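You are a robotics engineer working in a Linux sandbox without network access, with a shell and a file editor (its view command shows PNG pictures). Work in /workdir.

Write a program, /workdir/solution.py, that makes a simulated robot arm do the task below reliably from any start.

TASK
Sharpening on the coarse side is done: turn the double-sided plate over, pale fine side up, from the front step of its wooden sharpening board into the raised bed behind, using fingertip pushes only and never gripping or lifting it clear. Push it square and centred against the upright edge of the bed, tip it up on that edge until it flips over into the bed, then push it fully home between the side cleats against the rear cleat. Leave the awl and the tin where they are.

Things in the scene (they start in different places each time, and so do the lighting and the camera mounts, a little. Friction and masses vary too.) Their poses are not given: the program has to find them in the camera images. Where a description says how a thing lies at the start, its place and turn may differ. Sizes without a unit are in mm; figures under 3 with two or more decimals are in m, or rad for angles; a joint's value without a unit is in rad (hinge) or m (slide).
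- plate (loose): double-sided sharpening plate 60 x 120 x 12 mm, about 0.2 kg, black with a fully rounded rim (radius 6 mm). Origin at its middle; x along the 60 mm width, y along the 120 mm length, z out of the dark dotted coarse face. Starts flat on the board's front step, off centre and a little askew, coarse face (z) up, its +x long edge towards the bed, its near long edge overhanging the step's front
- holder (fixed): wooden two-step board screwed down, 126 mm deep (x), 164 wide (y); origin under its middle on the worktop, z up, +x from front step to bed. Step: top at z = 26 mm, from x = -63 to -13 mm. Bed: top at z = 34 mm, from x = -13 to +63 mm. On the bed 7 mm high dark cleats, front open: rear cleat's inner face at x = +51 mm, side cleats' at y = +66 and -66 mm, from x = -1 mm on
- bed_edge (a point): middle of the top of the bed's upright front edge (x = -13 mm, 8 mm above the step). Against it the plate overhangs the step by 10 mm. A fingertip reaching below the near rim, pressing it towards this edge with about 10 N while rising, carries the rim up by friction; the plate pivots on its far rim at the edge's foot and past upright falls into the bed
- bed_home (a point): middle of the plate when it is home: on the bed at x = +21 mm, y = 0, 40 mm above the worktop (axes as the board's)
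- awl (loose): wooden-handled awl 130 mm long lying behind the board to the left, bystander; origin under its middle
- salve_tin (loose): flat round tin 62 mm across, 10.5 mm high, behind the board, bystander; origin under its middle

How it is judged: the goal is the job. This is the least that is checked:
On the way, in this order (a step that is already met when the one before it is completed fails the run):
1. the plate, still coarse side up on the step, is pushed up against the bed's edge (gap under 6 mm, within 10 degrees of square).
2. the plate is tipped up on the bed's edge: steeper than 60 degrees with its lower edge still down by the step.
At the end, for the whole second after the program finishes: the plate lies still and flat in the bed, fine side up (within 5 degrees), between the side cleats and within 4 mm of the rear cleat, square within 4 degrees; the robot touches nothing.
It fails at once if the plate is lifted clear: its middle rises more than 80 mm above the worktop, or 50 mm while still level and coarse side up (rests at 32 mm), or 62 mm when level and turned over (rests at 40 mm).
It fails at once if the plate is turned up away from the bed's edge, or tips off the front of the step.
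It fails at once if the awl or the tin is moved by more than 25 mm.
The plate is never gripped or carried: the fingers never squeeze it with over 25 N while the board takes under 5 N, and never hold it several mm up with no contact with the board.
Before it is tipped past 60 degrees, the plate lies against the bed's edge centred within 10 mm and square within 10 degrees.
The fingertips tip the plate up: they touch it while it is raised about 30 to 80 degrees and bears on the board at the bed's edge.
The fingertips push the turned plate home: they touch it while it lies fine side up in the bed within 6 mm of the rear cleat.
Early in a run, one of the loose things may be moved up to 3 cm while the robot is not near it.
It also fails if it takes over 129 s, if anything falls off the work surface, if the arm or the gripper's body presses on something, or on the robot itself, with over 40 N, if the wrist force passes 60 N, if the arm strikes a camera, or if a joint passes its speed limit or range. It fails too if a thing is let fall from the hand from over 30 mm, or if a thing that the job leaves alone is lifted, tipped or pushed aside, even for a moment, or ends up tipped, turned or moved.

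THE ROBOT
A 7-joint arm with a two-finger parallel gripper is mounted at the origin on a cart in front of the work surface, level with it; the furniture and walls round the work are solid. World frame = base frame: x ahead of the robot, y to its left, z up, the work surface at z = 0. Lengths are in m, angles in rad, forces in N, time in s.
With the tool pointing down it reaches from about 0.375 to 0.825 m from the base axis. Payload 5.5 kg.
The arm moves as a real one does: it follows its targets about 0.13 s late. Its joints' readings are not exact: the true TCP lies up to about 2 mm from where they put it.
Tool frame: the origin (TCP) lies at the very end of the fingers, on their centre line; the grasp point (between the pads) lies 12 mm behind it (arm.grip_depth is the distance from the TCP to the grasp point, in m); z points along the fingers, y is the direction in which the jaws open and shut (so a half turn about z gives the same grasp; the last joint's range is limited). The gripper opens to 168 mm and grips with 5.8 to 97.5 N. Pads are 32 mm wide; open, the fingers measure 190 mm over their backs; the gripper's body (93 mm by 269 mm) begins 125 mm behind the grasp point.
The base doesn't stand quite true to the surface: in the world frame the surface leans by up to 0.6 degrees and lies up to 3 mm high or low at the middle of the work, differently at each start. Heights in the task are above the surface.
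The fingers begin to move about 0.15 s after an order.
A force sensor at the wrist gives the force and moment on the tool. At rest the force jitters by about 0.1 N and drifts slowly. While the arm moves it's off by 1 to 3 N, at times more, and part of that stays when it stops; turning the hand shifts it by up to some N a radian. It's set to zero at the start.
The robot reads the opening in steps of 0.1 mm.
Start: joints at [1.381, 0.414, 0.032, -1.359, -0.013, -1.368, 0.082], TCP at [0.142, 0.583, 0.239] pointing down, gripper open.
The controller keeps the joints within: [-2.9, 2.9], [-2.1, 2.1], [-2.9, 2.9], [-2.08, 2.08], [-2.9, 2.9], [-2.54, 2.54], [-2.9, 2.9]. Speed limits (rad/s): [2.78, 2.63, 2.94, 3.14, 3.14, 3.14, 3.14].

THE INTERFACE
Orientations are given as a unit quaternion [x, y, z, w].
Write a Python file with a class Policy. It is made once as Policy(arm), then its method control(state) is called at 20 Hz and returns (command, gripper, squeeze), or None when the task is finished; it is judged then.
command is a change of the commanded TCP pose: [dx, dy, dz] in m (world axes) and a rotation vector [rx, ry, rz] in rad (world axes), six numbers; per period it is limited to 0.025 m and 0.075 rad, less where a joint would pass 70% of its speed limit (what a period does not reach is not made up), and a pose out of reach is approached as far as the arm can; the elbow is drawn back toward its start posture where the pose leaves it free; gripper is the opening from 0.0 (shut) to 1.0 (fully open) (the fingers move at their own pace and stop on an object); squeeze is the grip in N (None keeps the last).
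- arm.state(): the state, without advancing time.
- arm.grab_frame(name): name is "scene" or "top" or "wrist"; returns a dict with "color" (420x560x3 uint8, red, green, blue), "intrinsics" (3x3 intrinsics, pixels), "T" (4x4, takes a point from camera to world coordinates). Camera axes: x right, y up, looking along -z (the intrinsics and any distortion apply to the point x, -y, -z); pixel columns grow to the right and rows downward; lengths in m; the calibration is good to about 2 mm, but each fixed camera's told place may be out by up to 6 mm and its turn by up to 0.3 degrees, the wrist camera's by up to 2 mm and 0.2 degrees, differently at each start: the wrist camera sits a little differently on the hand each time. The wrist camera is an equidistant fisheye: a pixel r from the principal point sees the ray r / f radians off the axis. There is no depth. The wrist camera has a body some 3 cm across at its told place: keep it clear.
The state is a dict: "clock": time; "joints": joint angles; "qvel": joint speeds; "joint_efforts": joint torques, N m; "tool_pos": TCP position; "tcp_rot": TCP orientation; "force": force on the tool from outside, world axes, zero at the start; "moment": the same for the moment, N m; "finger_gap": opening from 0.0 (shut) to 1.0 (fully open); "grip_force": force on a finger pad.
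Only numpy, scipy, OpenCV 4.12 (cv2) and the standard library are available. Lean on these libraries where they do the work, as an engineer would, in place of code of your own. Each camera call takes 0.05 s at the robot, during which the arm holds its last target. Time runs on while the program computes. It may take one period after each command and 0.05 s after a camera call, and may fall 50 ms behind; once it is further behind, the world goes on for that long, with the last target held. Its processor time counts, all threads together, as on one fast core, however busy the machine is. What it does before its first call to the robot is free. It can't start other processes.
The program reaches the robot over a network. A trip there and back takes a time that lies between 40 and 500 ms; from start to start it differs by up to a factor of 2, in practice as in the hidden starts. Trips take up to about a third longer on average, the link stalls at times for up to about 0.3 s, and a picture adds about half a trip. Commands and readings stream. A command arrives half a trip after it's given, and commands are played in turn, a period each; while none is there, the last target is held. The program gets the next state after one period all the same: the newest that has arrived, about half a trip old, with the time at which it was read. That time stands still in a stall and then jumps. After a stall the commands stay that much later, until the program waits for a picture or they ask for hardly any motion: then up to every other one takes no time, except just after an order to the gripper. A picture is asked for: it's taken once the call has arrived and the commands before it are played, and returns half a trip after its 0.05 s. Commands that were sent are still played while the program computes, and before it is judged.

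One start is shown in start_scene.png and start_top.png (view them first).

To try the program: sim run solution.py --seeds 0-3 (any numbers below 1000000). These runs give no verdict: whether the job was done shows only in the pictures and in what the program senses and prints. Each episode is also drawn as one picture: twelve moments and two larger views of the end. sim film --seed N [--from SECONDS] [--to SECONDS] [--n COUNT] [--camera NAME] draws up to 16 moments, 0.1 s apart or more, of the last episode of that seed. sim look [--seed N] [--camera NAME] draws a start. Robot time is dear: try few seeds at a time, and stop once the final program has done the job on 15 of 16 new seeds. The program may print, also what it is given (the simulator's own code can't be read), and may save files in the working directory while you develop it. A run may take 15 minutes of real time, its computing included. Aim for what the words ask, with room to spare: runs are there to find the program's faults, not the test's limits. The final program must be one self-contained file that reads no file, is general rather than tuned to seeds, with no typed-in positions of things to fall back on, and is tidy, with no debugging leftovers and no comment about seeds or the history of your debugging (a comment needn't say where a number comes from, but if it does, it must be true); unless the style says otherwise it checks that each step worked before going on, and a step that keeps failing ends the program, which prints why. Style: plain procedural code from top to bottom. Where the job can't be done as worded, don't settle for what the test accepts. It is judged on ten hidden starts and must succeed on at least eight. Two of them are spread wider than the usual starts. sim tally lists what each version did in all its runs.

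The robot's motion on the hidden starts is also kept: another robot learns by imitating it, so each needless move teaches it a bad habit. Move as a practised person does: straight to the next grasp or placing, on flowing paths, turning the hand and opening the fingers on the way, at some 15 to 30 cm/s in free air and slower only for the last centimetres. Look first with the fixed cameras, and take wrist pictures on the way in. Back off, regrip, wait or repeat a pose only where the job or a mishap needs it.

View /workdir/start_scene.png

View /workdir/start_top.png

```bash
cd /workdir; ls -la; sim --help; sim run --help; sim film --help; sim look --help; nproc; python3 -V
```

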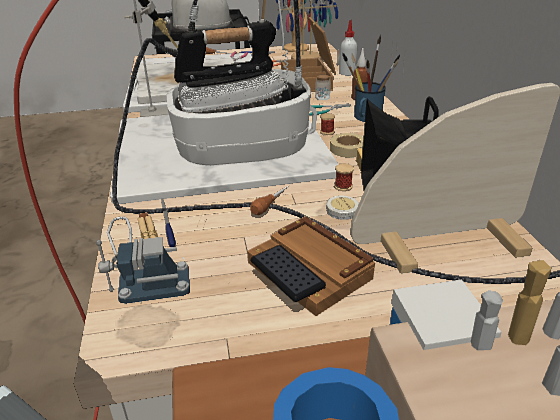

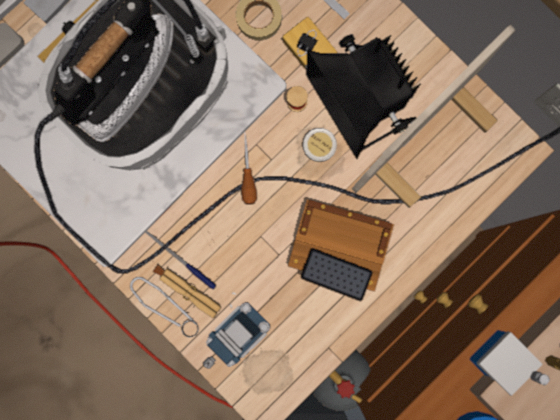

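```text
total 752
drwxr-xr-x  3 agent agent   4096 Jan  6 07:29 .
drwxr-xr-x 23 root  root    4096 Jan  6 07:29 ..
drwxr-xr-x  2 agent agent   4096 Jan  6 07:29 pics
-rw-r--r--  1 agent agent 344004 Jan  1  1970 start_scene.png
-rw-r--r--  1 agent agent 412562 Jan  1  1970 start_top.png
usage: sim [-h] {run,look,film,tally} ...

positional arguments:
  {run,look,film,tally}

options:
  -h, --help            show this help message and exit
usage: sim run [-h] [--seeds SEEDS] [--film] program

positional arguments:
  program

options:
  -h, --help     show this help message and exit
  --seeds SEEDS
  --film
usage: sim film [-h] [--seed SEED] [--from START] [--to STOP] [--n N]
                [--camera CAMERA]

options:
  -h, --help       show this help message and exit
  --seed SEED
  --from START
  --to STOP
  --n N
  --camera CAMERA
usage: sim look [-h] [--seed SEED] [--camera CAMERA]

options:
  -h, --help       show this help message and exit
  --seed SEED
  --camera CAMERA
4
Python 3.13.15
```

```bash
cd /workdir; mkdir -p d; cat > cap.py <<'E'
import numpy as np, pickle, time, os
class Policy:
    def __init__(s, arm):
        s.arm=arm
        st=arm.state()
        fr={n:arm.grab_frame(n) for n in ('top','scene','wrist')}
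        k=len([f for f in os.listdir('/workdir/d') if f.startswith('cap')])
        pickle.dump((st,fr),open(f'/workdir/d/cap{k}.pkl','wb'))
        np.set_printoptions(precision=4,suppress=True)
        print(k,st, [a for a in dir(arm) if a[0]!='_'], arm.state()['clock'])
        for n in fr: print(n,{k:v for k,v in fr[n].items() if k!='color'})
    def control(s,st): return None
E
sim run cap.py --seeds 0-1; ls d pics; sim look --seed 2
```

```text
seed 0: ran (2.51 s)
  peaks (forces smoothed over 0.04 s; joint_speed as a share of its limit): {'wrist_N': 0.04, 'joint_speed': 0.0}
  printed:
    0 {'clock': 0.0, 'joints': array([ 1.3805,  0.4146,  0.0322, -1.3598, -0.0131, -1.3684,  0.0815]), 'qvel': array([-0.0012, -0.0005, -0.0009, -0.0001,  0.0007,  0.0023,  0.0003]), 'joint_efforts': array([ -0.0096, -70.6857,  -3.7315,  28.9795,  -1.75  ,  -0.0254,
             0.0096]), 'tool_pos': array([0.1424, 0.5826, 0.238 ]), 'tcp_rot': array([ 0.7866,  0.6175, -0.0004,  0.0003]), 'force': array([0., 0., 0.]), 'moment': array([-0.0043, -0.0028, -0.0065]), 'grip_force': 0.0, 'finger_gap': 0.9998151240458016} ['PlanningError', 'grab_frame', 'grip_depth', 'state'] 1.0917
    top {'intrinsics': array([[747.3421,   0.    , 291.9942],
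           [  0.    , 747.3421, 225.304 ],
           [  0.    ,   0.    ,   1.    ]]), 'T': array([[ 0.0027,  0.9964, -0.085 ,  0.4928],
           [-1.    ,  0.0023, -0.0041,  0.0515],
           [-0.0039,  0.085 ,  0.9964,  1.3693],
           [ 0.    ,  0.    ,  0.    ,  1.    ]])}
    scene {'intrinsics': array([[498.6995,   0.    , 277.5942],
           [  0.    , 498.6995, 209.7007],
           [  0.    ,   0.    ,   1.    ]]), 'T': array([[ 0.5497,  0.4722, -0.6891,  0.0053],
           [-0.8347,  0.2781, -0.4753, -0.3702],
           [-0.0328,  0.8365,  0.547 ,  0.5123],
           [ 0.    ,  0.    ,  0.    ,  1.    ]])}
    wrist {'intrinsics': array([[371.6614,   0.    , 274.2607],
           [  0.    , 371.6614, 210.1572],
           [  0.    ,   0.    ,   1.    ]]), 'T': array([[ 0.9711,  0.2322,  0.0547,  0.165 ],
           [-0.2386,  0.9451,  0.2235,  0.6607],
           [ 0.0002, -0.2301,  0.9732,  0.4748],
           [ 0.    ,  0.    ,  0.    ,  1.    ]])}
seed 1: ran (2.43 s)
  peaks (forces smoothed over 0.04 s; joint_speed as a share of its limit): {'wrist_N': 0.09, 'joint_speed': 0.0}
  printed:
    1 {'clock': 0.0, 'joints': array([ 1.3805,  0.4146,  0.0322, -1.3598, -0.0131, -1.3684,  0.0815]), 'qvel': array([-0.0011,  0.    ,  0.0014,  0.0014,  0.0008,  0.0005,  0.0005]), 'joint_efforts': array([ -0.6251, -89.1395,  -3.88  ,  35.413 ,  -2.2187,   0.0242,
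             0.0094]), 'tool_pos': array([0.1424, 0.5826, 0.238 ]), 'tcp_rot': array([ 0.7866,  0.6175, -0.0004,  0.0003]), 'force': array([0., 0., 0.]), 'moment': array([ 0.0064, -0.0146,  0.0043]), 'grip_force': 0.0, 'finger_gap': 0.9998151240458016} ['PlanningError', 'grab_frame', 'grip_depth', 'state'] 1.025
    top {'intrinsics': array([[747.3421,   0.    , 291.9942],
           [  0.    , 747.3421, 225.304 ],
           [  0.    ,   0.    ,   1.    ]]), 'T': array([[-0.0192,  0.9984, -0.0524,  0.5036],
           [-0.9998, -0.0189,  0.0071,  0.0491],
           [ 0.0061,  0.0525,  0.9986,  1.3627],
           [ 0.    ,  0.    ,  0.    ,  1.    ]])}
    scene {'intrinsics': array([[498.6995,   0.    , 277.5942],
           [  0.    , 498.6995, 209.7007],
           [  0.    ,   0.    ,   1.    ]]), 'T': array([[ 0.5583,  0.46  , -0.6904,  0.0257],
           [-0.8296,  0.3015, -0.47  , -0.3487],
           [-0.0081,  0.8352,  0.55  ,  0.5193],
           [ 0.    ,  0.    ,  0.    ,  1.    ]])}
    wrist {'intrinsics': array([[371.6614,   0.    , 274.2607],
           [  0.    , 371.6614, 210.1572],
           [  0.    ,   0.    ,   1.    ]]), 'T': array([[ 0.9711,  0.2322,  0.0546,  0.165 ],
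           [-0.2386,  0.9452,  0.2229,  0.6606],
           [ 0.0002, -0.2295,  0.9733,  0.4752],
           [ 0.    ,  0.    ,  0.    ,  1.    ]])}
2 run
d:
cap0.pkl
cap1.pkl

pics:
picture: /workdir/pics/look_1.png
```

```bash
cd /workdir; for s in 3 4 5 6 7 8 9 10; do sim look --seed $s --camera top; done; sim look --seed 2 --camera wrist; ls pics; sim tally; python3 -c "
import cv2;print(cv2.imread('pics/look_1.png').shape)"
```

View /workdir/pics/look_1.png

```text
picture: /workdir/pics/look_2.png
picture: /workdir/pics/look_3.png
picture: /workdir/pics/look_4.png
picture: /workdir/pics/look_5.png
picture: /workdir/pics/look_6.png
picture: /workdir/pics/look_7.png
picture: /workdir/pics/look_8.png
picture: /workdir/pics/look_9.png
picture: /workdir/pics/look_10.png
look_1.png
look_10.png
look_2.png
look_3.png
look_4.png
look_5.png
look_6.png
look_7.png
look_8.png
look_9.png
version 1, cap.py: 2 runs, on seeds 0-1; peak wrist force 0 N, highest fall 0 mm, largest shift of a thing to be left alone 0 mm
The program as it stands hasn't run.
(420, 560, 3)
```

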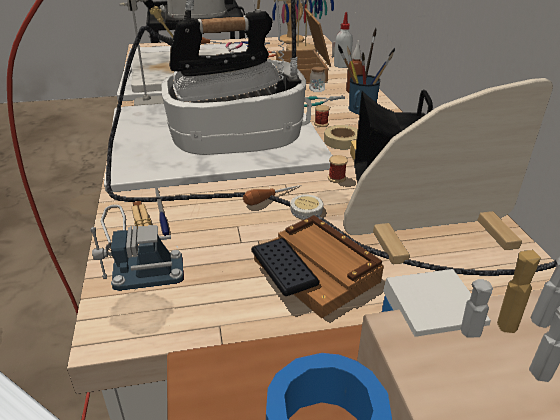

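```bash
cd /workdir; python3 -c "
import cv2,numpy as np
I=[cv2.imread(f'pics/look_{i}.png') for i in range(2,11)]
cv2.imwrite('d/m.png',np.vstack([np.hstack(I[i:i+3]) for i in (0,3,6)]))"
```

View /workdir/d/m.png

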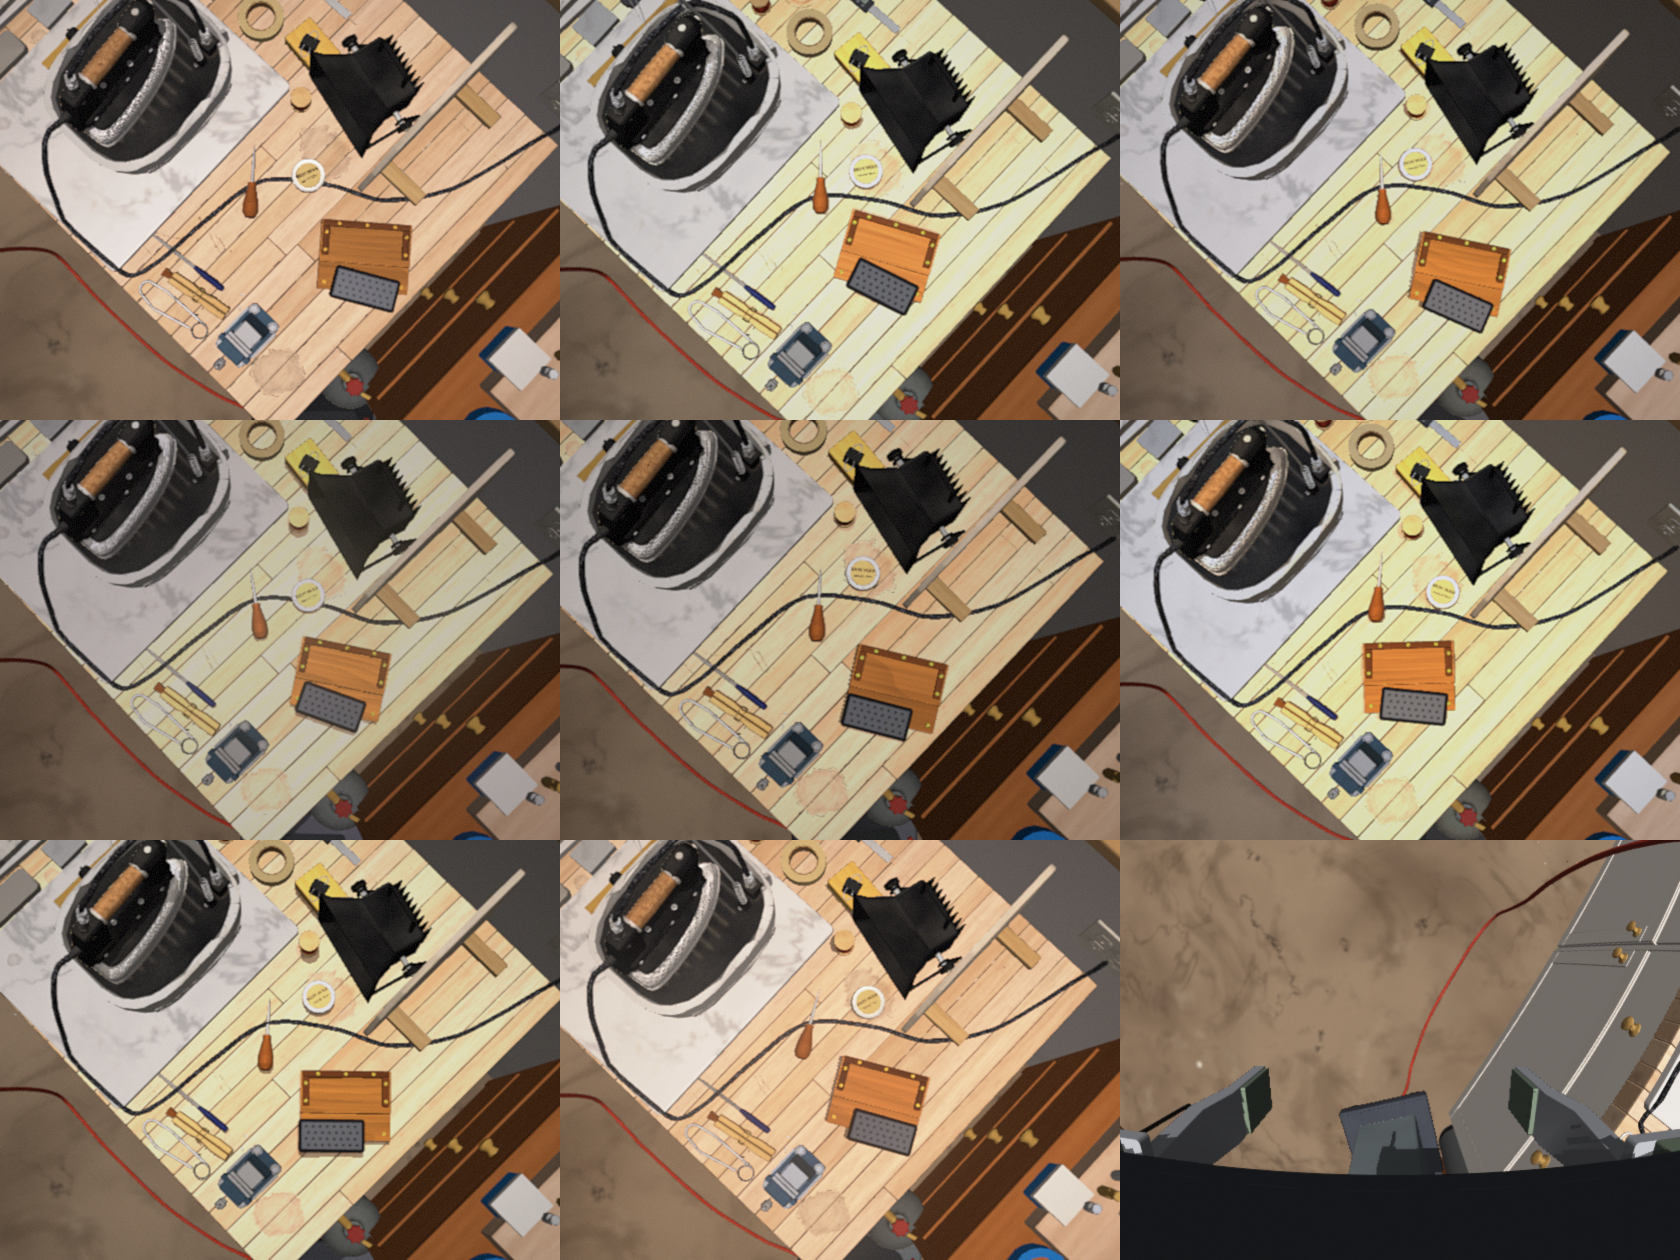

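```bash
cd /workdir; python3 -c "
import cv2,numpy as np,pickle
R=[]
for k in (0,1):
  st,fr=pickle.load(open(f'd/cap{k}.pkl','rb'))
  a=fr['top']['color'][180:330,270:430,::-1]; b=fr['scene']['color'][190:340,235:395,::-1]
  R.append(np.hstack([cv2.resize(x,None,fx=5,fy=5,interpolation=cv2.INTER_CUBIC) for x in (a,b)]))
  print(fr['top'].keys())
cv2.imwrite('d/m.png',np.vstack(R))"
```

View /workdir/d/m.png

```text
dict_keys(['color', 'intrinsics', 'T'])
dict_keys(['color', 'intrinsics', 'T'])
```

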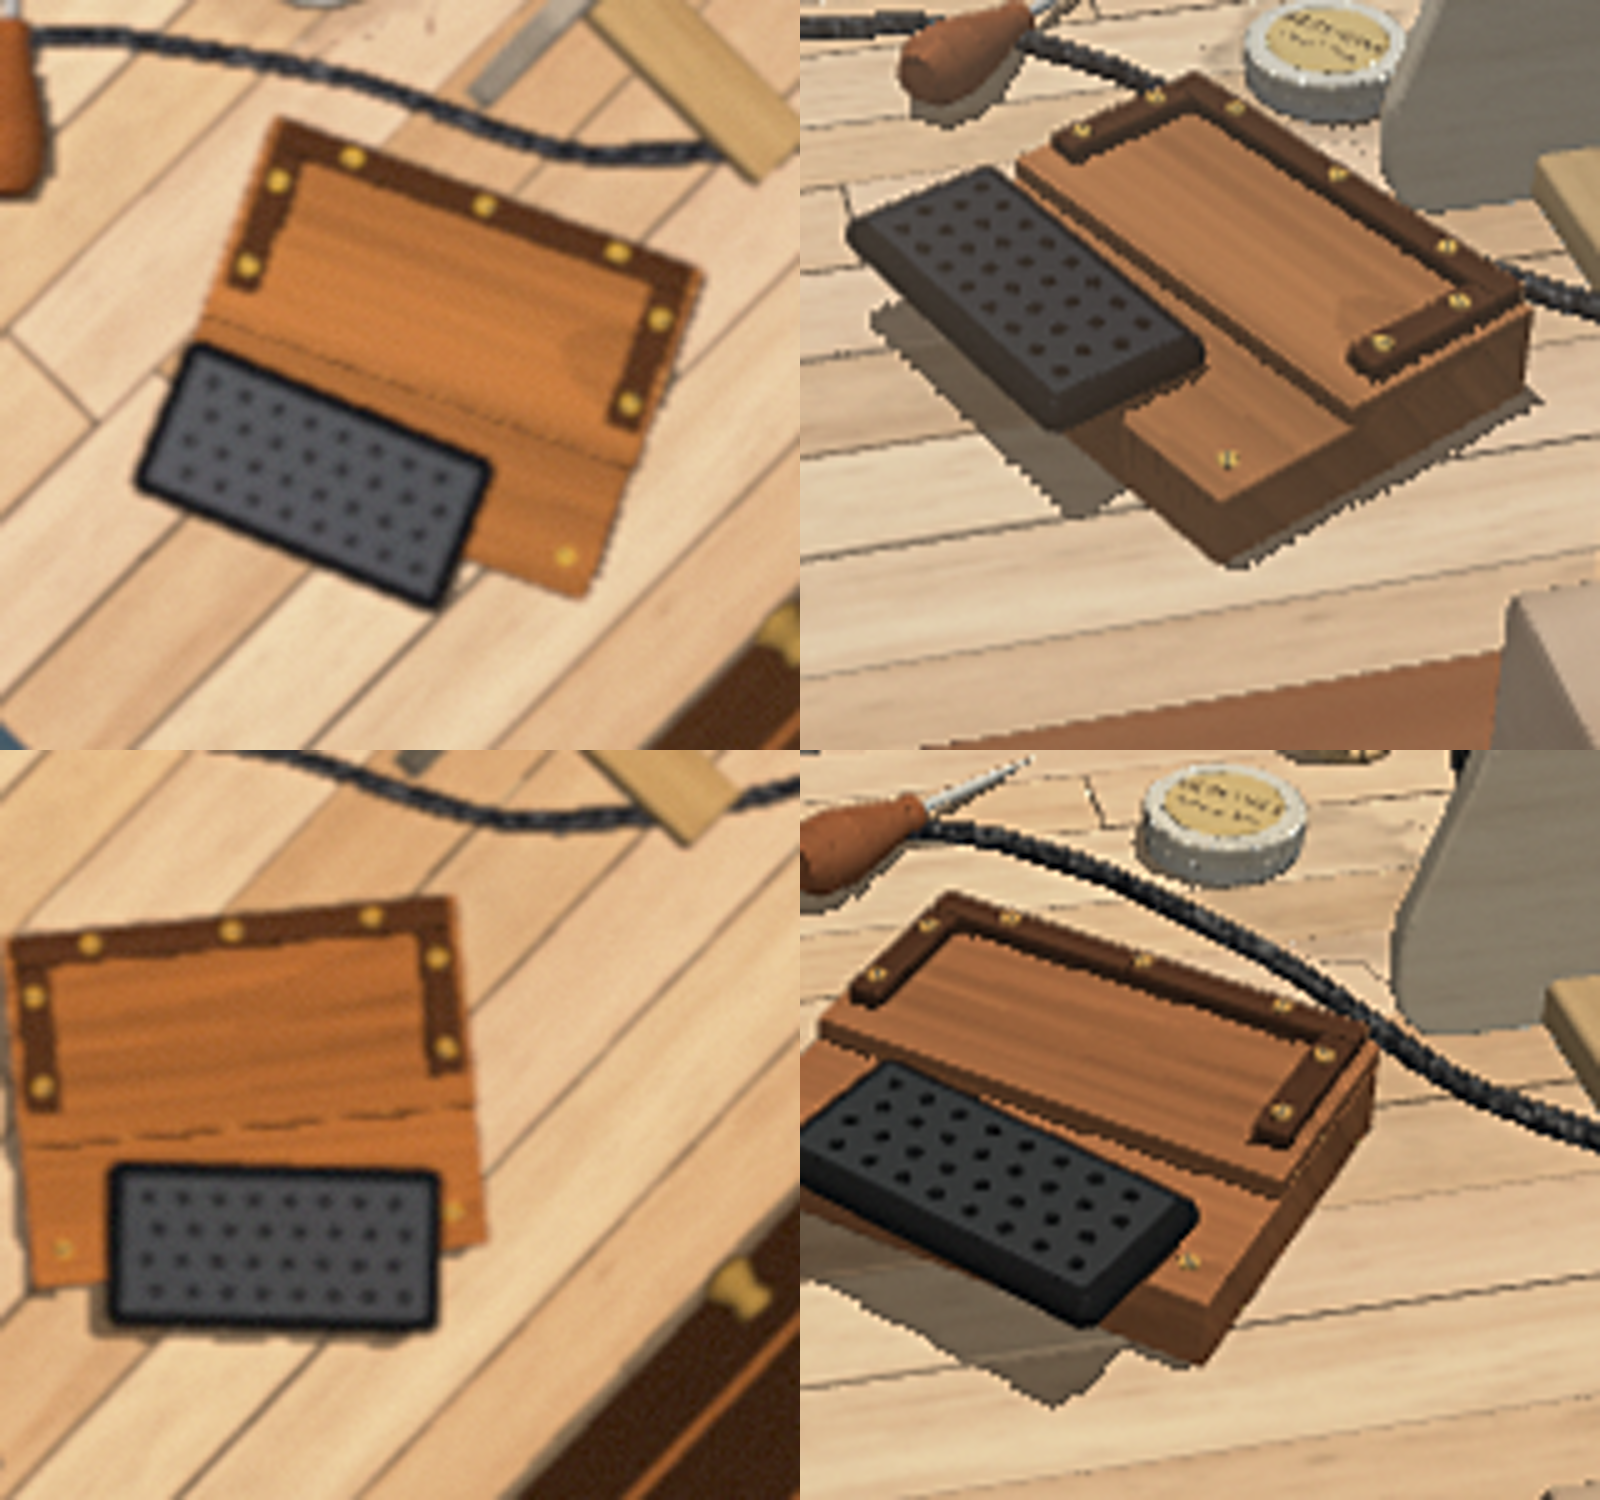

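```bash
cd /workdir; cat > rect.py <<'E'
import cv2,numpy as np,pickle
def proj(fr,P,fish=False):
    T=fr['T'];K=fr['intrinsics'];c=(P-T[:3,3])@T[:3,:3]*[1,-1,-1]
    if fish:
        r=np.hypot(c[...,0],c[...,1])+1e-12;u=c[...,:2]*(np.arctan2(r,c[...,2])/r)[...,None]
    else: u=c[...,:2]/c[...,2:]
    return u*[K[0,0],K[1,1]]+K[:2,2]
def rect(fr,x0,x1,y0,y1,z,s,fish=False):
    X,Y=np.meshgrid(np.arange(x1,x0,-s),np.arange(y1,y0,-s),indexing='ij')
    uv=proj(fr,np.stack([X,Y,0*X+z],-1),fish).astype(np.float32)
    return cv2.remap(fr['color'],uv[...,0],uv[...,1],cv2.INTER_CUBIC)
if __name__=='__main__':
  R=[]
  for k in (0,1):
    st,fr=pickle.load(open(f'd/cap{k}.pkl','rb'))
    R.append(np.hstack([rect(fr[n],.3,.7,-.2,.2,.041,.0005)[:800,:800,::-1] for n in('top','scene')]))
  cv2.imwrite('d/m.png',np.vstack(R))
E
python3 rect.py
```

View /workdir/d/m.png

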